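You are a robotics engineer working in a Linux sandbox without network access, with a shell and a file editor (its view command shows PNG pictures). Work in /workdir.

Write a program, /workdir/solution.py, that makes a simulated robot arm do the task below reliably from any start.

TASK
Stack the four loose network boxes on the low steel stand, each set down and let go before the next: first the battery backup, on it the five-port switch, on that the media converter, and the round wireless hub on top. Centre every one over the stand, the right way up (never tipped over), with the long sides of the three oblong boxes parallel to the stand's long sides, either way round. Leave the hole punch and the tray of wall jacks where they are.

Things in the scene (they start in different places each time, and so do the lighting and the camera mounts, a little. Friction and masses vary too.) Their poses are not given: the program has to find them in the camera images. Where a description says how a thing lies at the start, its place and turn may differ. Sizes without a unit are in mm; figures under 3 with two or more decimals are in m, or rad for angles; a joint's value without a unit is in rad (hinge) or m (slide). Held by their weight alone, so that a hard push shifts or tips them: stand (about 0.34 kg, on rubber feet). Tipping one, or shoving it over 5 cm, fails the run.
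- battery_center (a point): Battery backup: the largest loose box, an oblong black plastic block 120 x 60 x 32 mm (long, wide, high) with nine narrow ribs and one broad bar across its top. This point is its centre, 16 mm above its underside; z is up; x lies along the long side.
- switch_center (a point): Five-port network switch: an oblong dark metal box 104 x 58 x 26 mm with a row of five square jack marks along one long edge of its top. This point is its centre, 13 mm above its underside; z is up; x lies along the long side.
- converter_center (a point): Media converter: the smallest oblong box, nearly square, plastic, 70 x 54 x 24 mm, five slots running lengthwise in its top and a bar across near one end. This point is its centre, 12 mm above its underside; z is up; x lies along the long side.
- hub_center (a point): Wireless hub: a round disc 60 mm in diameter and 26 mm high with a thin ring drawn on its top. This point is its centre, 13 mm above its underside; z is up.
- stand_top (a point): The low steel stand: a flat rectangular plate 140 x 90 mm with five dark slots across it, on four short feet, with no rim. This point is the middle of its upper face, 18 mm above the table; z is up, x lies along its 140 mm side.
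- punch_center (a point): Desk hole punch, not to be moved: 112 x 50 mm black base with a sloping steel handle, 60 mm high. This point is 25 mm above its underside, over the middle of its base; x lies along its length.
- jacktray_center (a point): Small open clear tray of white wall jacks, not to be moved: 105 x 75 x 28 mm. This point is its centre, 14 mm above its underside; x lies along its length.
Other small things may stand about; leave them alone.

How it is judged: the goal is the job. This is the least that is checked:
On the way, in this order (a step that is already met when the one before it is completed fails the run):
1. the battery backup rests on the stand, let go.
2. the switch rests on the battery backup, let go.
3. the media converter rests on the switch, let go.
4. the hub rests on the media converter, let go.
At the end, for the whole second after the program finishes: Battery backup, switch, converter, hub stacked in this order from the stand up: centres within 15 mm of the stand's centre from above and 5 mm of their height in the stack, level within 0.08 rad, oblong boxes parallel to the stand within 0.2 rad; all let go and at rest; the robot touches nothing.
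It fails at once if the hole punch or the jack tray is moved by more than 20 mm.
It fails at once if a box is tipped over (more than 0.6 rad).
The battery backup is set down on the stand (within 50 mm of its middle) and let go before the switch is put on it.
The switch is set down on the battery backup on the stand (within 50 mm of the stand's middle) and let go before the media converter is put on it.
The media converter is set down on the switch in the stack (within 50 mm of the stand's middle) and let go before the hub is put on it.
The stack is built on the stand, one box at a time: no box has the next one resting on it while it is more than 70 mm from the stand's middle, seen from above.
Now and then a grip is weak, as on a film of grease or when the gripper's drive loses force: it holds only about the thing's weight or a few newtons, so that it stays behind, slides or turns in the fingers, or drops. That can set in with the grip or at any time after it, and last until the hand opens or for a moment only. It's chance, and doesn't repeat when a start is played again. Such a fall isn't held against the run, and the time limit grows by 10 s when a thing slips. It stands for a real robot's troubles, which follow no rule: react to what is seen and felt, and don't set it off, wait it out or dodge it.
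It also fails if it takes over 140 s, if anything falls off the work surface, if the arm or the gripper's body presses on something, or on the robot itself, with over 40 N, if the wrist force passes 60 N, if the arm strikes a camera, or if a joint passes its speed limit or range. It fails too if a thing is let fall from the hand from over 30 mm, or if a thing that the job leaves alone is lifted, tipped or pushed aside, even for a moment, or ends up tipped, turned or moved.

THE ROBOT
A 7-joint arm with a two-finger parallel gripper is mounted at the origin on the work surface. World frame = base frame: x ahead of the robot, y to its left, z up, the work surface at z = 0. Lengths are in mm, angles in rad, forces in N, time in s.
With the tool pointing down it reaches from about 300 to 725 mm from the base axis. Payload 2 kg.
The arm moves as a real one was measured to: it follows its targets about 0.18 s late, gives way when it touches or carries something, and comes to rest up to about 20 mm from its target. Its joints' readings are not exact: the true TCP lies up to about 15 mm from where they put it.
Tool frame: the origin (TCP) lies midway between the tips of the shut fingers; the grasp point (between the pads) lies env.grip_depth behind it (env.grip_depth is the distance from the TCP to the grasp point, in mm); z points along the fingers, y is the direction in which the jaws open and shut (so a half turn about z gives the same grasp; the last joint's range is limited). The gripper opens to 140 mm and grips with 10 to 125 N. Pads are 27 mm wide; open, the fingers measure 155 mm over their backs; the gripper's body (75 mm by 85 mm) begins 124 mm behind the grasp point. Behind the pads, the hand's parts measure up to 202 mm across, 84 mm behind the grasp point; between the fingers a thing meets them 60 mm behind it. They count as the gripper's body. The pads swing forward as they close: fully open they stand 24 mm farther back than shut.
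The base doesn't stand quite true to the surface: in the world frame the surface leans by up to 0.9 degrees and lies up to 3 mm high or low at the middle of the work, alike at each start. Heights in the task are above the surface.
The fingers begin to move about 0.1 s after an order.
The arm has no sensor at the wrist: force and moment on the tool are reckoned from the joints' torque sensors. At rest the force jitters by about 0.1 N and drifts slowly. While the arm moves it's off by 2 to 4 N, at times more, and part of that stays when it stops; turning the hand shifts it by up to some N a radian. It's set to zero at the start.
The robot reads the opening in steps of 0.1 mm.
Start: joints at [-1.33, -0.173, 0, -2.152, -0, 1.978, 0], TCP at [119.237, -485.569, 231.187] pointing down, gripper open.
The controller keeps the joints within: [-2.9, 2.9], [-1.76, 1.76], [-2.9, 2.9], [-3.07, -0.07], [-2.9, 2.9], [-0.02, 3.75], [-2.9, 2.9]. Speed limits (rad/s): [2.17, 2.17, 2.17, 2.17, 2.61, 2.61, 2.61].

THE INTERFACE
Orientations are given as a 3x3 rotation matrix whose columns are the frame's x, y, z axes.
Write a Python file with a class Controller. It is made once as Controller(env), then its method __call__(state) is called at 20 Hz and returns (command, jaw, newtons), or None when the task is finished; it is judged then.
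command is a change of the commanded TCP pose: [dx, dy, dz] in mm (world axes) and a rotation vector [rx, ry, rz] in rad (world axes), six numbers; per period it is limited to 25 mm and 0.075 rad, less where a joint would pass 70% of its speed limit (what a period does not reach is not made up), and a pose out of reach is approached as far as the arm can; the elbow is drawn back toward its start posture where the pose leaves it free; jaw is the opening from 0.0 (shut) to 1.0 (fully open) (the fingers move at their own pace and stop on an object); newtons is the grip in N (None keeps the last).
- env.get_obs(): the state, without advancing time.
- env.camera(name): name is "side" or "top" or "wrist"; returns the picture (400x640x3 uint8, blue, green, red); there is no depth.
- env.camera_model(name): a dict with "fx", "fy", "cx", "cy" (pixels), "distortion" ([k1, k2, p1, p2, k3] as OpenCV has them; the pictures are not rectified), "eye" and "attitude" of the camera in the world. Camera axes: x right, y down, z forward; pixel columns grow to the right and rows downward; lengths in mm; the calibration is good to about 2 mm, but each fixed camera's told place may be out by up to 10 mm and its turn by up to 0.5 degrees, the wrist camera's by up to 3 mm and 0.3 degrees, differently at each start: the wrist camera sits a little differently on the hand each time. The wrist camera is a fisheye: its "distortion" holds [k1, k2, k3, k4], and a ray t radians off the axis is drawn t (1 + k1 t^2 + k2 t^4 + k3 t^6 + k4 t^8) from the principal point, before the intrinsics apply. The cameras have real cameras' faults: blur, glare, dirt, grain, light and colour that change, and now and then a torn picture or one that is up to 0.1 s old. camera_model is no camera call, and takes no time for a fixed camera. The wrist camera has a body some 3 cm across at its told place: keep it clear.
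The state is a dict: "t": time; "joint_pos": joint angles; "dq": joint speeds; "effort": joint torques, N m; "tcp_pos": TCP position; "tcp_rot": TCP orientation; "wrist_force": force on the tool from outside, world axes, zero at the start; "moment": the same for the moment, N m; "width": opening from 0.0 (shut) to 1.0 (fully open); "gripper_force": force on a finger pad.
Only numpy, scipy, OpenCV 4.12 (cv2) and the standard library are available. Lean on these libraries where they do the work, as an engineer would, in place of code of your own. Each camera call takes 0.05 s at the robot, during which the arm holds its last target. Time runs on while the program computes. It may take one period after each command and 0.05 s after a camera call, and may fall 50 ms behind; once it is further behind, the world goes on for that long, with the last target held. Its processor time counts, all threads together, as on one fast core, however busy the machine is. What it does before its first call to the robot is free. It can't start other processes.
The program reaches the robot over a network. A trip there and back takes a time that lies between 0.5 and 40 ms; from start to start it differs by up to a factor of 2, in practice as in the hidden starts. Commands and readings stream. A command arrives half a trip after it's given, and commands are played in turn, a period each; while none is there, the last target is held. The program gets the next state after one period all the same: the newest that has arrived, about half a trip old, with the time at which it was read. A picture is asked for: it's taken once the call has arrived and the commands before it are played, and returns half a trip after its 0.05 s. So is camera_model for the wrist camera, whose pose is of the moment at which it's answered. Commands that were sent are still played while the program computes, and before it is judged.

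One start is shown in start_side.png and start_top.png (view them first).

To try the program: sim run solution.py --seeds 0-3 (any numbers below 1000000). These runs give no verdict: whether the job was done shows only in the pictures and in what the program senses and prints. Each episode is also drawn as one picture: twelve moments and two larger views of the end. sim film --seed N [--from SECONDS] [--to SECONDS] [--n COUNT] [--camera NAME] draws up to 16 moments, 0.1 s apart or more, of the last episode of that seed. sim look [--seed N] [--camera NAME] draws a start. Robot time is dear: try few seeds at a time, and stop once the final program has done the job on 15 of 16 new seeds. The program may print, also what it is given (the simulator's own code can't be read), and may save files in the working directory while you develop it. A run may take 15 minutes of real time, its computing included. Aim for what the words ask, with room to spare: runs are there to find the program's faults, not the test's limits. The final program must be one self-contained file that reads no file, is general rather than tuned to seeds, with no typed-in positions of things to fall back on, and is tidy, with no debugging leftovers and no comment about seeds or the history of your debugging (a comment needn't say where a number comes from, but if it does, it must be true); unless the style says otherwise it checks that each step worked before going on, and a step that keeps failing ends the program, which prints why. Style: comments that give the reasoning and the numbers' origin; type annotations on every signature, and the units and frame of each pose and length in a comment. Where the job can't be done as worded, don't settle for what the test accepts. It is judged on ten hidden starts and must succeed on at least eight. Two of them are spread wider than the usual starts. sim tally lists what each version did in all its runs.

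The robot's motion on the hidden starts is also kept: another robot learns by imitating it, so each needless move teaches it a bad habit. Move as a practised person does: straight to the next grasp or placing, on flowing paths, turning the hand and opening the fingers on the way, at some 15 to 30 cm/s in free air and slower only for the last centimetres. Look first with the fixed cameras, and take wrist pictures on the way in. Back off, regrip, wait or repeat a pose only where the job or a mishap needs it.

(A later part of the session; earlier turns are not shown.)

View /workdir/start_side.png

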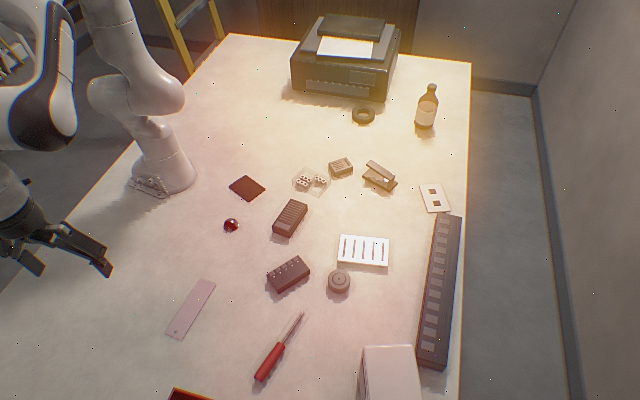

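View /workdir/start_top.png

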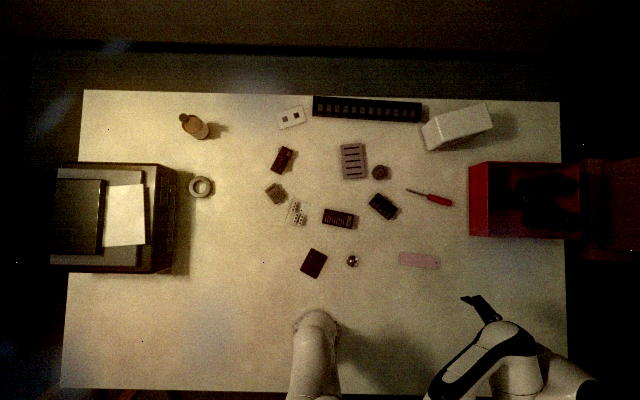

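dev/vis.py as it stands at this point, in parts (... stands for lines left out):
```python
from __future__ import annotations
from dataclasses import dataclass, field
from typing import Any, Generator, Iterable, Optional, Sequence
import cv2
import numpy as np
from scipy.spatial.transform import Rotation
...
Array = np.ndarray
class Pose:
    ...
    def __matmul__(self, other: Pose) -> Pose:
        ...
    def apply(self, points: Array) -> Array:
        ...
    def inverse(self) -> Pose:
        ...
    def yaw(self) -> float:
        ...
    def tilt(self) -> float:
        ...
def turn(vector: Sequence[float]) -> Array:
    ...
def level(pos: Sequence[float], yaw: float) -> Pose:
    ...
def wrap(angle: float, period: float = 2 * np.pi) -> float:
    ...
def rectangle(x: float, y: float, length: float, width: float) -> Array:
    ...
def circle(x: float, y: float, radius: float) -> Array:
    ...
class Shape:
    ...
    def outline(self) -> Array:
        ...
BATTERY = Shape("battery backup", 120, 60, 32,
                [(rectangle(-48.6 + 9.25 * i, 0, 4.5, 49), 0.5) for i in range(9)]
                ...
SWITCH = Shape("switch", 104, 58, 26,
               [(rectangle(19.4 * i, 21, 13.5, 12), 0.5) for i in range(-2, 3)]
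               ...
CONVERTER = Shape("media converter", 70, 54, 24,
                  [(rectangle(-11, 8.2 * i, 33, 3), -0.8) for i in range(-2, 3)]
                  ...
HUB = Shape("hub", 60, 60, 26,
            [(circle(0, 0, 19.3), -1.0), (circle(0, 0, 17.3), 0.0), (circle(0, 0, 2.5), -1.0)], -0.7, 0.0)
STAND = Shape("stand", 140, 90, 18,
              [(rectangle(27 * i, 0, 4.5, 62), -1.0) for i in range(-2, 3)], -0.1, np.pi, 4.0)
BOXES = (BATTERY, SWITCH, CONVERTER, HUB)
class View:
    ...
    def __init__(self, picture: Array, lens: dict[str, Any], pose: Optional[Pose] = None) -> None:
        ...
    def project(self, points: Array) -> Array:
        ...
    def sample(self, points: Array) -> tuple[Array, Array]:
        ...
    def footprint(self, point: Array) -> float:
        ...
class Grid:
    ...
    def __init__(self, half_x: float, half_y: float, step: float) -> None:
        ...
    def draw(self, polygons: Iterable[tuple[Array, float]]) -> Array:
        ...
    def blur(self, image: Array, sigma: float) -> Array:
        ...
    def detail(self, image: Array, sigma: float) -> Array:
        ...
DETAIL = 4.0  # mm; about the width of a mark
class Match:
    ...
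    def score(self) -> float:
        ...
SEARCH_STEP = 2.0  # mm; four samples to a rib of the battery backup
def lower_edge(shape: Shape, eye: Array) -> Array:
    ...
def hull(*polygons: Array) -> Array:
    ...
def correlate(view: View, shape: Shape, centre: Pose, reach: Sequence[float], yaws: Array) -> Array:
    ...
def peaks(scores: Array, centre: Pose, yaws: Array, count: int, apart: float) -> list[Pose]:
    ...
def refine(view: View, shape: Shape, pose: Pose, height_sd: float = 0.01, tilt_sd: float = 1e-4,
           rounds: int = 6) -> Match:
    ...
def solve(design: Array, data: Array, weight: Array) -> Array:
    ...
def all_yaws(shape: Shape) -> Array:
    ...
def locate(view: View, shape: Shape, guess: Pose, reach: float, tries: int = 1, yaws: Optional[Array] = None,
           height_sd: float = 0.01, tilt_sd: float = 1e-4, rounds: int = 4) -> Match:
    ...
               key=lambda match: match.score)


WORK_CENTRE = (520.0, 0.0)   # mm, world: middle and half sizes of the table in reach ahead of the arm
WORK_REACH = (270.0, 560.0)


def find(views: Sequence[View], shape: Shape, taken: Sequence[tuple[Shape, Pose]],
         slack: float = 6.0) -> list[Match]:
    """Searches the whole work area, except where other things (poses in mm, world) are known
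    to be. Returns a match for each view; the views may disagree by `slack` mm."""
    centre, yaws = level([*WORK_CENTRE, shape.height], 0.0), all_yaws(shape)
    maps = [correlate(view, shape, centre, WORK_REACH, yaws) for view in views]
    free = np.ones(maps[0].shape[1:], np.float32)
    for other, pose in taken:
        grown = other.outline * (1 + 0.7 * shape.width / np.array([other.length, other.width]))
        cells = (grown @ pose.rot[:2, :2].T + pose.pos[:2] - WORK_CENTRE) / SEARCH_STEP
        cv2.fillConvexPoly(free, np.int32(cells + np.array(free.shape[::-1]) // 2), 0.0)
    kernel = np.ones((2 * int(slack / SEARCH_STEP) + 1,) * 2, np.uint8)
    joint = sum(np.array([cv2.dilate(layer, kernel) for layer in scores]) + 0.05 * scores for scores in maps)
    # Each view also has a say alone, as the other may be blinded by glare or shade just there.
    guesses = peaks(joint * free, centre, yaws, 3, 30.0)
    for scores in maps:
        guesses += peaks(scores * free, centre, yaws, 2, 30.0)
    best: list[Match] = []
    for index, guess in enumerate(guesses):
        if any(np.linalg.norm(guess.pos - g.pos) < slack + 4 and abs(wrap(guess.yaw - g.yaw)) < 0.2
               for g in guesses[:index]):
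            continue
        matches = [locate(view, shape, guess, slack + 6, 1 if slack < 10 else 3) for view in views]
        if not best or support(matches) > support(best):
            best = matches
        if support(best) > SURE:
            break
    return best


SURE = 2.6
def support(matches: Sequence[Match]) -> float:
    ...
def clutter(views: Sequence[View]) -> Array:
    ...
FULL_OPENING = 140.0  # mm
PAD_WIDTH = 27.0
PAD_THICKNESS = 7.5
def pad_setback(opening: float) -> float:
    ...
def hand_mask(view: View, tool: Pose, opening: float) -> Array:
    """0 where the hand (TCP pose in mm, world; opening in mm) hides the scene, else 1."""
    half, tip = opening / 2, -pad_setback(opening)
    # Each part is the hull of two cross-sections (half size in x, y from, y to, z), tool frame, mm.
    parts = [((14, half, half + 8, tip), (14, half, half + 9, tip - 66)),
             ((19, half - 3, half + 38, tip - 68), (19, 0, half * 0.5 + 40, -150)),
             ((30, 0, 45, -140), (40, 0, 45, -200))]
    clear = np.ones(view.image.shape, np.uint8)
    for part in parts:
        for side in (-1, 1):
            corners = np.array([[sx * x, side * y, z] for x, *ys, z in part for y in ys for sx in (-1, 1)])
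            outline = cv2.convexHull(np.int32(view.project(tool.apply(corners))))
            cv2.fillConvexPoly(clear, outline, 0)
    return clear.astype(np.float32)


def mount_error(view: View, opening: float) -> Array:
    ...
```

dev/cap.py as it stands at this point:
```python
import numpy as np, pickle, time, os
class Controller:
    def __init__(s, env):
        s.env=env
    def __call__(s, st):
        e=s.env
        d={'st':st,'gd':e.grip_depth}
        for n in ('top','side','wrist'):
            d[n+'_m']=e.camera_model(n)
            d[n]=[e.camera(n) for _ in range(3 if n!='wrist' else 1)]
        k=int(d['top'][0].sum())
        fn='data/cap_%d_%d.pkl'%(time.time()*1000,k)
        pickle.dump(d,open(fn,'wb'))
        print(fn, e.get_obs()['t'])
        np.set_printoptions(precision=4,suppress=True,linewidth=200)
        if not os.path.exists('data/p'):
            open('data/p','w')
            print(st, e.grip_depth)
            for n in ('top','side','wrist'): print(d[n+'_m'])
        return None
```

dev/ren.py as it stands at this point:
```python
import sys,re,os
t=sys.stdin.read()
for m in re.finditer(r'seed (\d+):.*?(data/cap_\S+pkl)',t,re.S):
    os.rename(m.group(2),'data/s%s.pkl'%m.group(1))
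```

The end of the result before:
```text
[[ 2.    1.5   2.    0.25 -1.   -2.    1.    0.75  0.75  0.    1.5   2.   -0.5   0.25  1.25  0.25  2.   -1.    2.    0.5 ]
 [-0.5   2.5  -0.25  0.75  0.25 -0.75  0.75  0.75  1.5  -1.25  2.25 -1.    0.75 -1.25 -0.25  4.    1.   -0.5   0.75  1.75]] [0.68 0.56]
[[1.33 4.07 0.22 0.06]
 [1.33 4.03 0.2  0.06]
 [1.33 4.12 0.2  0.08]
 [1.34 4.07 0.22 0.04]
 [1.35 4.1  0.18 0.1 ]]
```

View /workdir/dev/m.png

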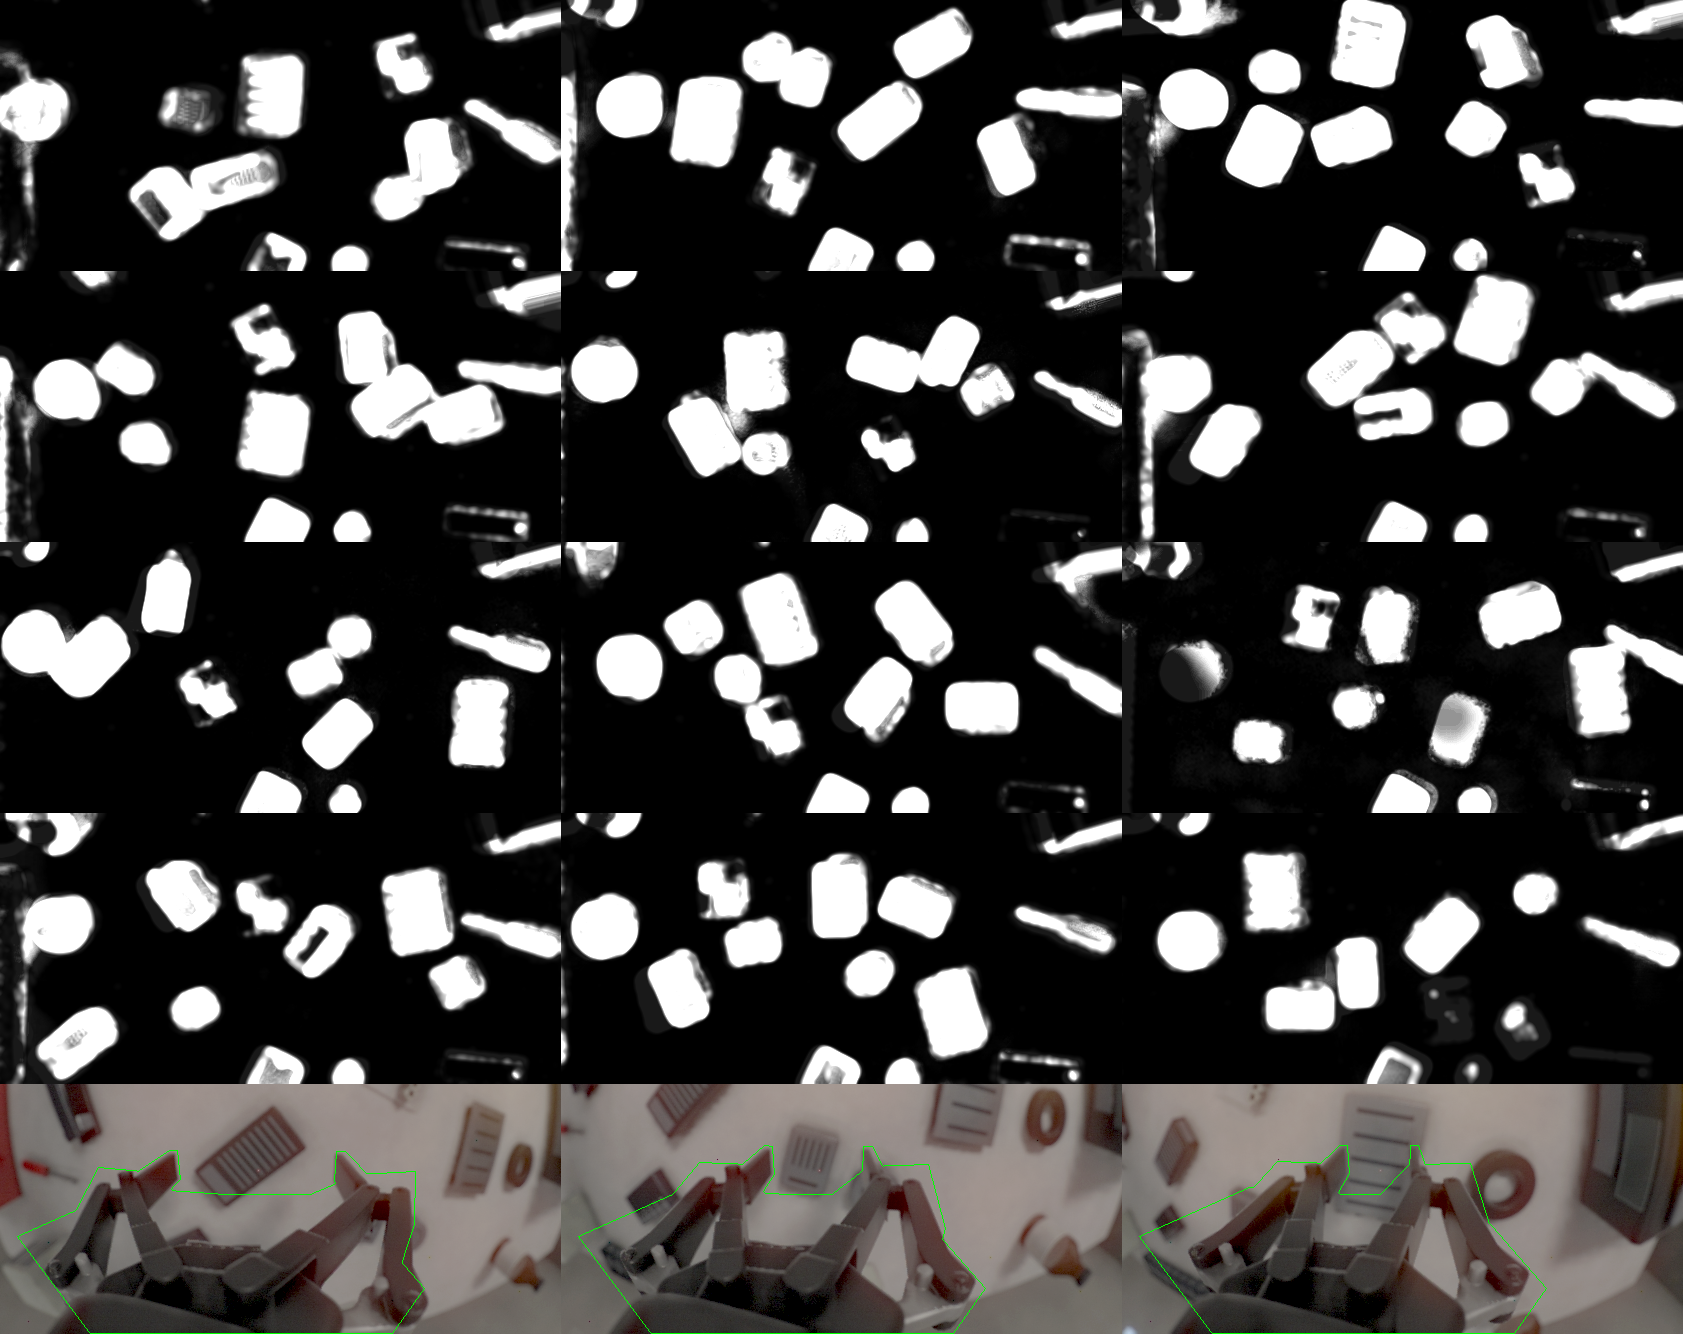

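```bash
cd /workdir; python3 - <<'E'
s=open('dev/vis.py').read()
s=s.replace("(19, 0, half * 0.5 + 40, -150))","(19, 6, half * 0.3 + 50, -163))").replace("((30, 0, 45, -140), (40, 0, 45, -200))","((16, 0, 45, -150), (42, 0, 45, -185))")
s=s.replace('''def find(views: Sequence[View], shape: Shape, taken: Sequence[tuple[Shape, Pose]],
         slack: float = 6.0) -> list[Match]:''','''def find(views: Sequence[View], shape: Shape, taken: Sequence[tuple[Shape, Pose]], slack: float = 6.0,
         around: Optional[Array] = None, reach: Sequence[float] = WORK_REACH) -> list[Match]:''')
s=s.replace("centre, yaws = level([*WORK_CENTRE, shape.height], 0.0), all_yaws(shape)","centre = level([*WORK_CENTRE, shape.height] if around is None else around, 0.0)\n    yaws = all_yaws(shape)")
s=s.replace("correlate(view, shape, centre, WORK_REACH, yaws)","correlate(view, shape, centre, reach, yaws)").replace("pose.pos[:2] - WORK_CENTRE)","pose.pos[:2] - centre.pos[:2])")
open('dev/vis.py','w').write(s)
E
cat > dev/ctl.py <<'E'


# ---------------------------------------------------------------- the arm

PERIOD = 0.05
LAG = 0.26
PICTURE_AGE = 0.05
FLIP = Pose(np.zeros(3), np.diag([1.0, -1.0, -1.0]))

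Command = tuple[Array, float, float]
Steps = Generator[Command, None, Any]


def hand_pose(xy_yaw_pitch: Array, z: float) -> Pose:
    x, y, yaw, pitch = xy_yaw_pitch
    return Pose(np.array([x, y, z]), turn([0, 0, yaw]) @ turn([0, pitch, 0]))


def difference(a: Pose, b: Pose) -> Array:
    """From b to a: a shift (mm) and a rotation vector (rad), both in world axes."""
    return np.r_[a.pos - b.pos, Rotation.from_matrix(a.rot @ b.rot.T).as_rotvec()]


def shifted(pose: Pose, change: Array) -> Pose:
    return Pose(pose.pos + change[:3], turn(change[3:]) @ pose.rot)


def between(track: Sequence[tuple[float, Pose]], t: float) -> Pose:
    """The pose at time t (s) along a list of timed poses."""
    for (t0, a), (t1, b) in zip(track[-2::-1], track[::-1]):
        if t0 <= t and t0 < t1:
            return shifted(a, difference(b, a) * min((t - t0) / (t1 - t0), 1.0))
    return track[0][1]


def closest(start: Array, end: Array, point: Array) -> Array:
    along = end - start
    return start + along * np.clip((point - start) @ along / (along @ along + 1e-9), 0, 1)


class Arm:
    def __init__(self, state: dict[str, Any]) -> None:
        self.track: list[tuple[float, Pose]] = []
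        self.forces: list[float] = []
        self.sense(state)
        self.commanded = self.pose
        self.sent = [(self.t, self.pose)]
        self.sag = np.zeros(6)
        self.residual = 0.0
        self.place = np.array([*self.pose.pos[:2], self.pose.yaw, 0.0])
        self.velocity = np.zeros(4)
        self.z, self.climb = float(self.pose.pos[2]), 0.0
        self.jaw = FULL_OPENING
        self.glide(self.place)

    def sense(self, state: dict[str, Any]) -> None:
        self.t = float(state["t"])
        self.pose = Pose(np.array(state["tcp_pos"]), np.array(state["tcp_rot"])) @ FLIP
        self.opening = float(state["width"]) * FULL_OPENING
        self.squeeze = float(state["gripper_force"])
        self.track = self.track[-20:] + [(self.t, self.pose)]
        self.forces = self.forces[-11:] + [float(state["wrist_force"][2])]

    @property
    def push(self) -> float:
        return self.forces[-1] - float(np.median(self.forces[:8]))

    @property
    def remaining(self) -> float:
        return float(np.linalg.norm(self.goal[:2] - self.place[:2]) + 60 * np.abs(self.goal - self.place)[2:].sum())

    @property
    def distance(self) -> float:
        return float(np.linalg.norm(self.goal[:2] - self.pose.pos[:2]))

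    def glide(self, goal: Array) -> None:
        move = goal - self.place
        length = np.linalg.norm(move[:2])
        swing = wrap(np.arctan2(goal[1], goal[0]) - np.arctan2(self.place[1], self.place[0]))
        self.duration = max(length / 210, np.sqrt(length / 190), 0.25,
                            1.15 * np.linalg.norm(move[2:]), 1.0 * abs(move[2] - swing))
        self.start, self.launch, self.goal, self.clock = self.place, self.velocity, goal, 0.0
        nearest = closest(self.place[:2], goal[:2], np.zeros(2))
        radius = np.linalg.norm(nearest)
        allowed = min(340.0, np.linalg.norm(goal[:2]), np.linalg.norm(self.place[:2]))
        self.bulge = np.r_[nearest / radius * 1.2 * max(allowed - radius, 0.0), 0.0, 0.0]

    def adjust(self, goal: Array) -> None:
        """Bends the glide under way to a corrected goal, without slowing it."""
        left = self.duration - self.clock
        change = np.linalg.norm(goal[:2] - self.goal[:2]) + 60 * np.abs(goal - self.goal)[2:].sum()
        self.glide(goal)
        self.duration = max(left, np.sqrt(change / 190), change / 60, 0.2) if left > 0 else self.duration

    def halt(self) -> None:
        self.glide(self.place + self.velocity * 0.15)
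        self.duration = 0.3

    def rest_here(self) -> None:
        self.z, self.climb = float(self.pose.pos[2]), 0.0

    def step(self, z: float, speed: float = 250.0, touching: bool = False) -> Command:
        self.clock += PERIOD
        s = min(self.clock / self.duration, 1.0)
        place = (self.start + (self.goal - self.start) * s * s * (3 - 2 * s)
                 + self.launch * self.duration * s * (1 - s) ** 2 + self.bulge * (4 * s * (1 - s)) ** 2)
        self.place, self.velocity = place, (place - self.place) / PERIOD
        gap = z - self.z
        wanted = np.sign(gap) * min(speed, np.sqrt(2 * 500 * abs(gap)), abs(gap) / (1.5 * PERIOD))
        self.climb += np.clip(wanted - self.climb, -1000 * PERIOD, 1000 * PERIOD)
        self.z += self.climb * PERIOD
        if not touching:
            off = np.mean([difference(self.pose, between(self.sent, self.t - LAG + dt))
                           for dt in (-0.04, 0.025, 0.09)], axis=0) - self.sag
            self.sag += 0.2 * off
            self.residual = float(np.linalg.norm(off[:2]))
        change = difference(shifted(hand_pose(self.place, self.z), -self.sag), self.commanded)
        change /= max(1.0, np.linalg.norm(change[:3]) / 24.0, np.linalg.norm(change[3:]) / 0.074)
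        self.sent = self.sent[-30:] + [(self.t, self.commanded)]
        self.commanded = shifted(self.commanded, change)
        self.sent.append((self.t + PERIOD, self.commanded))
        return change, self.jaw / FULL_OPENING, GRIP_FORCE


# ---------------------------------------------------------------- the job

GRIP_FORCE = 40.0
FINGER_GAP = 10.0
TIP_HEIGHT = 8.0
CLUTTER_HEIGHT = 60.0
GOOD = 0.8
ATTEMPTS = 4


class Mishap(Exception):
    """A step went wrong in a way that looking and trying again may mend."""


class GiveUp(Exception):
    """The job cannot be finished."""


@dataclass
class Grasp:
    turn: float   # rad, from the box's x axis to the hand's
    shift: float  # mm along the hand's x axis, from the box's middle
    span: float   # mm between the pads


class Controller:
    def __init__(self, env: Any) -> None:
        self.env = env
        self.job: Optional[Steps] = None

    def __call__(self, state: dict[str, Any]) -> Optional[Command]:
        if self.job is None:
            self.arm = Arm(state)
            self.job = self.run()
        else:
            self.arm.sense(state)
        try:
            return next(self.job, None)
        except GiveUp as reason:
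            print(f"Stopped: {reason}")
            return None

    def run(self) -> Steps:
        self.calibrate_wrist()
        self.survey()
        for shape in BOXES:
            yield from self.stack(shape)
        yield from self.rise(self.stack_top + 50)
        print("All four boxes are stacked.")

    def stack(self, shape: Shape) -> Steps:
        pose = self.expected(shape)
        for attempt in range(ATTEMPTS + 1):
            try:
                held = yield from self.pick(shape, pose)
                yield from self.carry(shape, held)
                pose = yield from self.release(shape)
            except Mishap as mishap:
                print(f"{self.arm.t:.1f} s: {mishap}")
                pose = yield from self.recover(shape)
            if self.seated(shape, pose):
                self.stacked.append(shape)
                self.stand.pos[2] += 0.6 * (pose.pos[2] - self.stack_top)
                return
        raise GiveUp(f"the {shape.name} is not on the stack after {ATTEMPTS + 1} tries")

    # ---- looking

    def calibrate_wrist(self) -> None:
        self.lens = self.env.camera_model("wrist")
        view = View(self.env.camera("wrist"), self.lens)
        view.pose = (self.arm.pose @ FLIP).inverse() @ view.pose
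        self.mount = FLIP @ Pose(view.pose.pos - mount_error(view, self.arm.opening), view.pose.rot)

    def fixed_views(self) -> list[View]:
        views = []
        for name, shift in zip(("top", "side"), self.registration):
            view = View(np.median([self.env.camera(name) for _ in range(3)], axis=0), self.env.camera_model(name))
            view.pose.pos += shift
            views.append(view)
        return views

    def wrist_view(self) -> tuple[View, Pose]:
        picture = self.env.camera("wrist")
        self.arm.sense(self.env.get_obs())
        hand = between(self.arm.track, self.arm.t - PICTURE_AGE)
        view = View(picture, self.lens, hand @ self.mount)
        view.clear = hand_mask(view, hand @ FLIP, self.arm.opening)
        return view, hand

    def survey(self) -> None:
        self.registration = np.zeros((2, 3))
        views = self.fixed_views()
        top, side = find(views, STAND, [], slack=30.0)
        if max(top.score, side.score) < GOOD:
            raise GiveUp("the stand is not to be seen")
        middle = blend([top, side])
        for view, match, shift in zip(views, (top, side), self.registration):
            if match.score > GOOD:
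                shift[:] = middle.pos - match.pose.pos
                view.pose.pos += shift
        self.seen = {STAND: middle}
        for shape in (HUB, BATTERY, SWITCH, CONVERTER):
            self.seen[shape] = blend(find(views, shape, list(self.seen.items())))
        self.clutter = clutter(views)
        self.offsets: dict[Shape, Array] = {}
        self.stacked: list[Shape] = []
        self.stand = self.expected(STAND)

    def offset_at(self, pos: Array) -> Array:
        if not self.offsets:
            return np.zeros(3)
        weights = [1 / (np.sum((self.seen[shape].pos - pos)[:2] ** 2) + 50 ** 2) for shape in self.offsets]
        return np.average(list(self.offsets.values()), axis=0, weights=weights)

    def expected(self, shape: Shape) -> Pose:
        pose = self.seen[shape]
        return level(pose.pos + self.offset_at(pose.pos), pose.yaw)

    def note(self, shape: Shape, pose: Pose) -> None:
        offset = pose.pos - self.seen[shape].pos
        if np.linalg.norm(offset) < 40:
            self.offsets[shape] = offset

    @property
    def stack_top(self) -> float:
        return float(self.stand.pos[2] + sum(shape.height for shape in self.stacked))

    def seated(self, shape: Shape, pose: Pose) -> bool:
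        off = pose.pos - [*self.stand.pos[:2], self.stack_top + shape.height]
        askew = wrap(pose.yaw - self.stand.yaw, np.pi) if shape.yaw_period else 0.0
        return bool(np.linalg.norm(off[:2]) < 8 and abs(off[2]) < 14 and abs(askew) < 0.1)

    # ---- planning

    def choose_grasp(self, shape: Shape, pose: Pose) -> tuple[Grasp, float]:
        area = Grid(*WORK_REACH, SEARCH_STEP)
        middle = pose.pos - self.offset_at(pose.pos) - [*WORK_CENTRE, 0]
        taken = self.clutter.copy()
        for gone in [*self.stacked, shape]:
            outline = gone.outline * (1 + 24 / np.array([gone.length, gone.width]))
            cells = (outline @ self.seen[gone].rot[:2, :2].T + self.seen[gone].pos[:2] - WORK_CENTRE) / SEARCH_STEP
            cv2.fillConvexPoly(taken, np.int32(cells + area.half), 0.0)
        if shape.yaw_period:
            options = [(Grasp(k * np.pi / 2, shift, shape.length if k % 2 else shape.width),
                        (k % 2) * shape.length / 60 + abs(shift) / 12)
                       for k in range(4) for shift in ((0.0,) if k % 2 else (0.0, -15.0, 15.0))]
        else:
            options = [(Grasp(wrap(self.arm.goal[2] + angle - pose.yaw), 0.0, shape.width), 0.0)
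                       for angle in np.radians(np.arange(-180, 180, 15))]
        finger = Grid(PAD_WIDTH / 2 + 6, 10.0, 2.0)
        on_stack = np.linalg.norm((pose.pos - self.stand.pos)[:2]) < 50
        best = (np.inf, options[0][0], 0.0)
        for grasp, cost in options:
            yaw = reachable_yaw(pose.yaw + grasp.turn, 2 * np.pi, pose.pos, self.arm.goal[2])
            if yaw is None:
                continue
            cost += 0.5 * abs(yaw - self.arm.goal[2])
            if shape.yaw_period:
                cost += 0.5 * abs(reachable_yaw(self.stand.yaw + grasp.turn, np.pi, self.stand.pos, yaw) - yaw)
            for side in (-1, 1) if not on_stack else ():
                zone = finger.points + [grasp.shift, side * (grasp.span / 2 + FINGER_GAP + 10), 0]
                cells = level(middle, yaw).apply(zone)[..., :2] / SEARCH_STEP + area.half
                cost += 6 * cv2.remap(taken, np.float32(cells), None, cv2.INTER_NEAREST).mean()
                knuckle = level(pose.pos, yaw).apply(np.array([grasp.shift, side * (grasp.span / 2 + 42), 0]))
                beside = np.abs(self.stand.inverse().apply(knuckle)[:2]) - [BATTERY.length / 2, BATTERY.width / 2]
                if self.stack_top > pose.pos[2] + 35:
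                    cost += max(0.0, 30 - beside.max()) / 6
            if cost < best[0]:
                best = (cost, grasp, yaw)
        return best[1], best[2]

    def clearance(self, to_stack: bool) -> float:
        """The height (mm, world) to keep the lowest thing in the hand above, for the rest of the glide."""
        arm = self.arm
        floor = self.stand.pos[2] - STAND.height + CLUTTER_HEIGHT + 15
        passing = closest(arm.place[:2], arm.goal[:2], self.stand.pos[:2])
        if to_stack or np.linalg.norm(passing - self.stand.pos[:2]) < 130:
            floor = max(floor, self.stack_top + 22)
        return floor

    # ---- moving

    def rise(self, z: float) -> Steps:
        while self.arm.pose.pos[2] < z - 10:
            yield self.arm.step(z)

    def pick(self, shape: Shape, pose: Pose) -> Steps:
        arm = self.arm
        grasp, yaw = self.choose_grasp(shape, pose)

        def over(box: Pose) -> Array:
            heading = yaw + (wrap(box.yaw + grasp.turn - yaw, np.pi) if shape.yaw_period else 0.0)
            return np.r_[box.pos[:2] + grasp.shift * np.array([np.cos(heading), np.sin(heading)]), heading, 0.0]

        cruise = max(arm.z, self.stack_top + 45, pose.pos[2] + 45, CLUTTER_HEIGHT + 55)
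        beside = pose.pos[2] if self.near_stack(pose) else self.stack_top
        while self.near_stack(arm.pose) and arm.z < beside + 3:
            yield arm.step(cruise)
        arm.glide(over(pose))
        arm.jaw = min(grasp.span + 2 * FINGER_GAP, FULL_OPENING)
        look_within, looks, sure = (12.0 if self.offsets else 110.0), 0, False
        deadline = arm.t + arm.duration + 6
        while True:
            if not sure and arm.distance < look_within:
                view = self.wrist_view()[0]
                match = locate(view, shape, pose, 35.0 if looks or not self.offsets else 20.0, 2, height_sd=15.0)
                looks += 1
                if match.score > GOOD:
                    change = match.pose.pos - pose.pos
                    sure = look_within < 20 and np.linalg.norm(change[:2]) < 6 and abs(change[2]) < 8
                    pose = level(pose.pos + change * [1, 1, 0.7], match.pose.yaw)
                    arm.adjust(over(pose))
                look_within = 12.0 if look_within > 20 else 4.0
                if not sure and looks >= 5:
                    raise Mishap(f"the {shape.name} is not where it was expected")
            depth = pose.pos[2] - shape.height + TIP_HEIGHT - pad_setback(grasp.span)
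            if arm.remaining > 20:
                z = min(cruise, max(self.clearance(False), pose.pos[2] + 40) + 0.35 * (arm.remaining - 20))
            elif arm.z > pose.pos[2] + 4 and not (sure and arm.remaining < 5 and arm.residual < 4):
                z = pose.pos[2] + 14
            else:
                z = depth
            height = arm.pose.pos[2] - depth
            if z == depth and height < 3:
                break
            if arm.remaining < 20 and arm.pose.pos[2] < CLUTTER_HEIGHT + pose.pos[2] and arm.push > 7:
                arm.rest_here()
                if height > 10:
                    raise Mishap(f"the fingers met something on the way down to the {shape.name}")
                depth = arm.z + 5
                break
            if arm.t > deadline:
                raise Mishap(f"the hand does not get to the {shape.name}")
            yield arm.step(z, 250.0 if arm.remaining > 20 else np.clip(45 + 1.6 * (arm.z - depth), 45, 180))
        self.note(shape, pose)
        arm.jaw = 0.0
        for tick in range(24):
            before = arm.opening
            yield arm.step(depth, touching=True)
            if tick >= 3 and abs(arm.opening - before) < 0.3 and arm.opening < grasp.span + 8:
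                break
        if abs(arm.opening - grasp.span) > 5:
            raise Mishap(f"the fingers closed to {arm.opening:.0f} mm, not on the {shape.name}")
        held = arm.pose.inverse() @ pose
        return level([held.pos[0], 0.0, held.pos[2]], -grasp.turn)

    def near_stack(self, pose: Pose) -> bool:
        return bool(np.linalg.norm((pose.pos - self.stand.pos)[:2]) < 60)

    def setting(self, shape: Shape, held: Pose) -> tuple[Array, float]:
        """The hand's place and height that put the held box on the stack."""
        pitch = -np.arctan2(held.rot[0, 2], held.rot[2, 2])
        pitch = float(np.clip(pitch, -0.5, 0.5)) if abs(pitch) > 0.12 else 0.0
        upright = Pose(np.zeros(3), turn([0, pitch, 0])) @ held
        if shape.yaw_period:
            yaw = reachable_yaw(self.stand.yaw - upright.yaw, np.pi, self.stand.pos, self.arm.goal[2])
        else:
            bearing = np.arctan2(self.stand.pos[1], self.stand.pos[0])
            yaw = np.clip(self.arm.goal[2], bearing - WRIST_RANGE, bearing + WRIST_RANGE)
        pos = [*self.stand.pos[:2], self.stack_top + shape.height] - turn([0, 0, yaw]) @ upright.pos
        return np.array([pos[0], pos[1], yaw, pitch]), float(pos[2])

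    def hide_held(self, view: View, hand: Pose, shape: Shape, held: Pose) -> None:
        corners = np.concatenate([np.c_[shape.outline * 1.05, np.full(len(shape.outline), z)] for z in (0, -shape.height)])
        cv2.fillConvexPoly(view.clear, cv2.convexHull(np.int32(view.project((hand @ held).apply(corners)))), 0.0)

    def sight_stand(self, shape: Shape, held: Pose) -> None:
        view, hand = self.wrist_view()
        self.hide_held(view, hand, shape, held)
        match = locate(view, STAND, self.stand, 22.0, 2, np.zeros(1), height_sd=15.0)
        if match.score > GOOD and match.seen > 0.35:
            self.stand = level(self.stand.pos + (match.pose.pos - self.stand.pos) * [1, 1, 0.7], match.pose.yaw)
            self.note(STAND, self.stand)

    def sight_held(self, shape: Shape, held: Pose) -> Optional[Pose]:
        view, hand = self.wrist_view()
        for pitch, drop in ((0.0, 0.0), (0.0, 9.0), (0.3, 4.0), (-0.3, 4.0)):
            guess = hand @ Pose(np.array([0, 0, -drop]), turn([0, pitch, 0])) @ held
            match = locate(view, shape, guess, 16.0, 1, np.zeros(1), 15.0, 0.3, rounds=6)
            if match.score > GOOD + 0.2:
                return hand.inverse() @ match.pose
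        return None

    def carry(self, shape: Shape, held: Pose) -> Steps:
        arm = self.arm
        gripped = arm.opening

        def check_grip() -> None:
            if arm.opening < gripped - 6:
                raise Mishap(f"the {shape.name} slipped from the fingers")

        if not self.stacked and STAND not in self.offsets:
            self.stand = self.expected(STAND)
        below = shape.height - held.pos[2]
        if self.near_stack(arm.pose):
            cruise, clear = max(arm.z, self.stack_top + below) + 15, arm.z + 6
        else:
            cruise = self.clearance(True) + 12 + below
            clear = max(cruise - 55, arm.z + 25)
            cruise = max(cruise, clear + 10)
        while arm.z < clear:
            check_grip()
            yield arm.step(cruise)
        goal, seat = self.setting(shape, held)
        arm.glide(goal)
        stand_looks = [] if self.stacked or arm.distance < 60 else [200.0, 120.0]
        looks, sure = 0, False
        deadline = arm.t + arm.duration + 8
        while True:
            check_grip()
            if stand_looks and arm.distance < stand_looks[0]:
                stand_looks = [d for d in stand_looks if d < arm.distance - 30]
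                self.sight_stand(shape, held)
                goal, seat = self.setting(shape, held)
                arm.adjust(goal)
            elif not sure and arm.distance < 25:
                sighting = self.sight_held(shape, held)
                looks += 1
                sure = sighting is not None or looks == 2
                held = sighting or held
                goal, seat = self.setting(shape, held)
                arm.adjust(goal)
            lined_up = sure and arm.remaining < 3 and arm.residual < 2.5
            if arm.remaining > 20:
                z = min(cruise, self.clearance(True) + below + 0.35 * (arm.remaining - 20))
            else:
                z = seat - 15 if lined_up or arm.z < seat + 8 else seat + 12
            height = arm.pose.pos[2] - seat
            if sure and height < 25 and arm.push > 4 or height < -9:
                arm.rest_here()
                return
            if arm.t > deadline:
                raise Mishap(f"the {shape.name} does not get to the stack")
            speed = 250.0 if arm.climb > 0 or z > arm.z else np.clip(25 + 3.5 * (arm.z - seat - 6), 25, 180)
            yield arm.step(z, speed, touching=height < 5)

    def release(self, shape: Shape) -> Steps:
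        arm = self.arm
        z = arm.z
        arm.jaw = min(arm.opening + 2 * FINGER_GAP, FULL_OPENING)
        for _ in range(20):
            yield arm.step(z, touching=True)
            if arm.opening > arm.jaw - 6:
                break
        guess = level([*self.stand.pos[:2], self.stack_top + shape.height], self.stand.yaw)
        for _ in range(2):
            view = self.wrist_view()[0]
            yaws = np.array([0, np.pi] if shape.yaw_period else [0.0])
            match = locate(view, shape, guess, 25.0, 1, yaws, height_sd=15.0)
            if match.score > GOOD:
                return match.pose
        raise Mishap(f"the {shape.name} is not to be seen on the stack")

    def recover(self, shape: Shape) -> Steps:
        arm = self.arm
        lost = arm.pose.pos.copy()
        arm.halt()
        arm.jaw = max(arm.opening, shape.width + 2 * FINGER_GAP)
        others = [(s, self.expected(s)) for s in BOXES if s is not shape and s not in self.stacked]
        for height in (max(130.0, self.stack_top + 70), 280.0):
            for _ in range(10):
                yield arm.step(height)
            yield from self.rise(height)
            view = self.wrist_view()[0]
            table = self.stand.pos[2] - STAND.height
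            levels = [table, table + 25]
            if np.linalg.norm((lost - self.stand.pos)[:2]) < 150:
                levels.append(self.stack_top)
            for base in levels:
                around = np.array([*lost[:2], base + shape.height])
                guess = find([view], shape, others, around=around, reach=(height, height))[0]
                match = refine(view, shape, guess.pose, 15.0, 0.2)
                if match.score > GOOD + 0.2:
                    return level(match.pose.pos, match.pose.yaw)
            matches = find(self.fixed_views(), shape, [(s, self.seen[s]) for s, _ in others])
            if max(m.score for m in matches) > GOOD + 0.2:
                pose = blend(matches)
                return level(pose.pos + self.offset_at(pose.pos), pose.yaw)
        raise GiveUp(f"the {shape.name} is nowhere to be seen the right way up")


WRIST_RANGE = 2.3


def reachable_yaw(yaw: float, period: float, pos: Array, near: float) -> Optional[float]:
    bearing = np.arctan2(pos[1], pos[0])
    options = [yaw + k * period for k in range(-4, 5) if abs(yaw + k * period - bearing) <= WRIST_RANGE]
    return min(options, key=lambda option: abs(option - near), default=None)


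def blend(matches: Sequence[Match]) -> Pose:
    best = max(matches, key=lambda match: match.score)
    good = [match.pose.pos for match in matches if match.score > 0.7 * best.score] or [best.pose.pos]
    return level(np.mean(good, axis=0), best.pose.yaw)
E
cat > dev/tail.py <<'E'


import pickle, time
np.set_printoptions(precision=1,suppress=True,linewidth=200)
_C=Controller; _loc=locate; LOG={'st':[],'fits':[],'truth':[],'fixed':[]}; CUR=[None]
def locate(view,shape,guess,*a,**k):
    t=time.process_time(); m=_loc(view,shape,guess,*a,**k)
    if view.fisheye and CUR[0]:
        c=CUR[0]; fn=__import__('sys')._getframe(1).f_code.co_name
        tr=c.arm.track; v=(between(tr,c.arm.t-.03).pos-between(tr,c.arm.t-.1).pos)/.07
        LOG['fits'].append((c.arm.t,fn,shape.name,c.pic,(view.pose.pos,view.pose.rot),(guess.pos,guess.rot),(m.pose.pos,m.pose.rot),m.score,view.clear.astype('u1'),v))
        if fn!='find': print('  %.1f %s %s d='%(c.arm.t,fn,shape.name[:3]),m.pose.pos-guess.pos,'yaw %.2f tilt'%wrap(m.pose.yaw-guess.yaw),m.pose.rot[:2,2]*57,'fit %.2f %.2f seen %.2f'%(m.fit,m.marks,m.seen),'v',v.round(),'%dms'%((time.process_time()-t)*1e3))
    return m
class Env:
    def __init__(s,e,c): s.e=e; s.c=c
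    def __getattr__(s,n): return getattr(s.e,n)
    def camera(s,n):
        p=s.e.camera(n)
        if n=='wrist': s.c.pic=p
        else: LOG['fixed'].append((n,p,s.e.camera_model(n)))
        return p
class Controller(_C):
    def __init__(s,env):
        super().__init__(Env(env,s)); CUR[0]=s; s.raw=env; s.phase=''
    def truth(s):
        LOG['truth'].append((len(s.stacked),[(s.raw.camera(n),s.raw.camera_model(n)) for n in('top','side')]))
    def carry(s,shape,held):
        if TRUTH and s.stacked: s.truth()
        s.phase='carry'
        yield from super().carry(shape,held)
    def pick(s,*a):
        s.phase='pick'
        return (yield from super().pick(*a))
    def release(s,*a):
        s.phase='release'
        return (yield from super().release(*a))
    def recover(s,*a):
        s.phase='recover'
        p=yield from super().recover(*a)
        print('  found',p.pos,'%.2f'%p.yaw); return p
    def run(s):
        yield from super().run()
        print('t',s.arm.t,{k.name[:3]:v for k,v in s.offsets.items()})
        if TRUTH:
            g=s.arm.goal.copy(); g[:2]=[330,g[1]+(200 if g[1]>0 else -0)] if 0 else [max(g[0]-230,300),g[1]+(170 if g[1]<250 else -0)]; s.arm.glide(g)
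            while s.arm.distance>15: yield s.arm.step(230)
            s.truth()
    def __call__(s,st):
        r=super().__call__(st); a=s.arm
        LOG['st'].append((st,np.r_[a.place,a.z],a.sag.copy(),s.phase,a.push,None if r is None else r[0]))
        if r is None:
            LOG['seen']={k.name:(v.pos,v.rot) for k,v in s.seen.items()}; LOG['reg']=s.registration; LOG['lens']=s.lens
            fn='data/cap_%d_%d.pkl'%(time.time()*1000,s.pic.sum()); pickle.dump(LOG,open(fn,'wb')); print(fn)
        return r
TRUTH=True
E
cat > dev/go.sh <<'E'
cd /workdir
cat solution.py dev/tail.py > dev/run.py; [ -n "$2" ] && cat $2 >> dev/run.py
sim run dev/run.py --seeds $1 > dev/out.txt 2>&1
python3 - <<'P'
import re,os
t=open('dev/out.txt').read()
for b in re.split(r'(?m)^(?=seed \d+:)',t):
    m=re.match(r'seed (\d+):.*?(data/cap_\S+pkl)',b,re.S)
    if m: os.rename(m.group(2),'data/r%s.pkl'%m.group(1))
P
grep -v data/cap dev/out.txt
E
cat dev/vis.py dev/ctl.py > solution.py; bash dev/go.sh 1
```

```text
seed 1: ran (26.17 s, 3.12 s of it while the program computed)
  peaks (forces smoothed over 0.04 s; joint_speed as a share of its limit): {'wrist_N': 10.84, 'joint_speed': 0.28}
  printed:
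      5.2 pick bat d= [ 8.4 -8.4 -6. ] yaw 0.01 tilt [0. 0.] fit 0.73 0.95 seen 0.75 v [176. 148. -89.] 27ms
      5.8 pick bat d= [1.2 0.3 0.2] yaw -0.00 tilt [-0.  0.] fit 0.74 0.96 seen 0.91 v [  64.   34. -116.] 32ms
      7.5 release bat d= [-20.6 -25.3   2.1] yaw -3.09 tilt [0. 0.] fit 0.19 0.55 seen 0.34 v [-25.  43. -27.] 36ms
      7.6 release bat d= [-20.3 -15.3  -7.4] yaw -3.09 tilt [-0. -0.] fit 0.20 0.58 seen 0.39 v [-24.  87. -33.] 35ms
    7.6 s: the battery backup is not to be seen on the stack
      found [563.4 -56.4  23.5] -1.02
      9.4 pick bat d= [-1.8  3.2  6.8] yaw -0.00 tilt [-0.  0.] fit 0.75 0.96 seen 0.86 v [  23.    8. -178.] 35ms
      11.6 release bat d= [-14.4 -26.2  -1.1] yaw 0.10 tilt [ 0. -0.] fit 0.39 -0.61 seen 0.15 v [-12.  42. -25.] 27ms
      11.7 release bat d= [-10.3 -15.8 -10.3] yaw 0.08 tilt [ 0. -0.] fit 0.29 -0.08 seen 0.22 v [-14.  85. -34.] 40ms
    11.7 s: the battery backup is not to be seen on the stack
      found [575.1 -46.5  23.9] -1.16
      13.4 pick bat d= [-1.2  2.4  2.8] yaw 0.00 tilt [-0.  0.] fit 0.77 0.96 seen 0.91 v [  32.  -51. -209.] 36ms
      15.2 release bat d= [  6. -28.  -2.] yaw 3.12 tilt [ 0. -0.] fit 0.08 0.00 seen 0.05 v [-19.  46. -24.] 23ms
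      15.3 release bat d= [ -0.8 -22.9  -0.9] yaw 3.08 tilt [ 0. -0.] fit 0.38 0.00 seen 0.04 v [-16.  98. -26.] 35ms
    15.3 s: the battery backup is not to be seen on the stack
      found [585.9 -42.2  23.3] -1.26
      17.1 pick bat d= [-1.8  3.5  5.5] yaw 0.00 tilt [-0.  0.] fit 0.76 0.96 seen 0.91 v [  26.  -57. -199.] 103ms
      19.1 release bat d= [21.1  4.4  0. ] yaw -3.14 tilt [0. 0.] fit 1.00 0.00 seen 0.00 v [-18.  51. -23.] 36ms
      20.9 pick bat d= [17.  -4.3  3.1] yaw 0.02 tilt [0. 0.] fit 0.09 0.09 seen 0.75 v [ -0.  40. -97.] 51ms
      22.4 pick bat d= [-7.4  0.9  5.5] yaw 0.01 tilt [0. 0.] fit 0.08 0.07 seen 0.95 v [-11.  -2.  -1.] 52ms
      22.5 pick bat d= [-2.2  0.2 -6.2] yaw 0.02 tilt [0. 0.] fit 0.12 0.06 seen 0.94 v [-7. -2. -1.] 47ms
      22.7 pick bat d= [-7.6  0.8  5.2] yaw 0.01 tilt [0. 0.] fit 0.08 0.09 seen 0.94 v [-3. -1.  1.] 39ms
      22.8 pick bat d= [-7.6  0.8  5.3] yaw 0.01 tilt [0. 0.] fit 0.08 0.10 seen 0.94 v [-1. -1.  0.] 48ms
    22.8 s: the battery backup is not where it was expected
      found [610.5 -20.2  28.3] -1.48
    Stopped: the battery backup is not on the stack after 5 tries
seed 1 drawn, picture: /workdir/pics/film_22_1.png
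1 run
```

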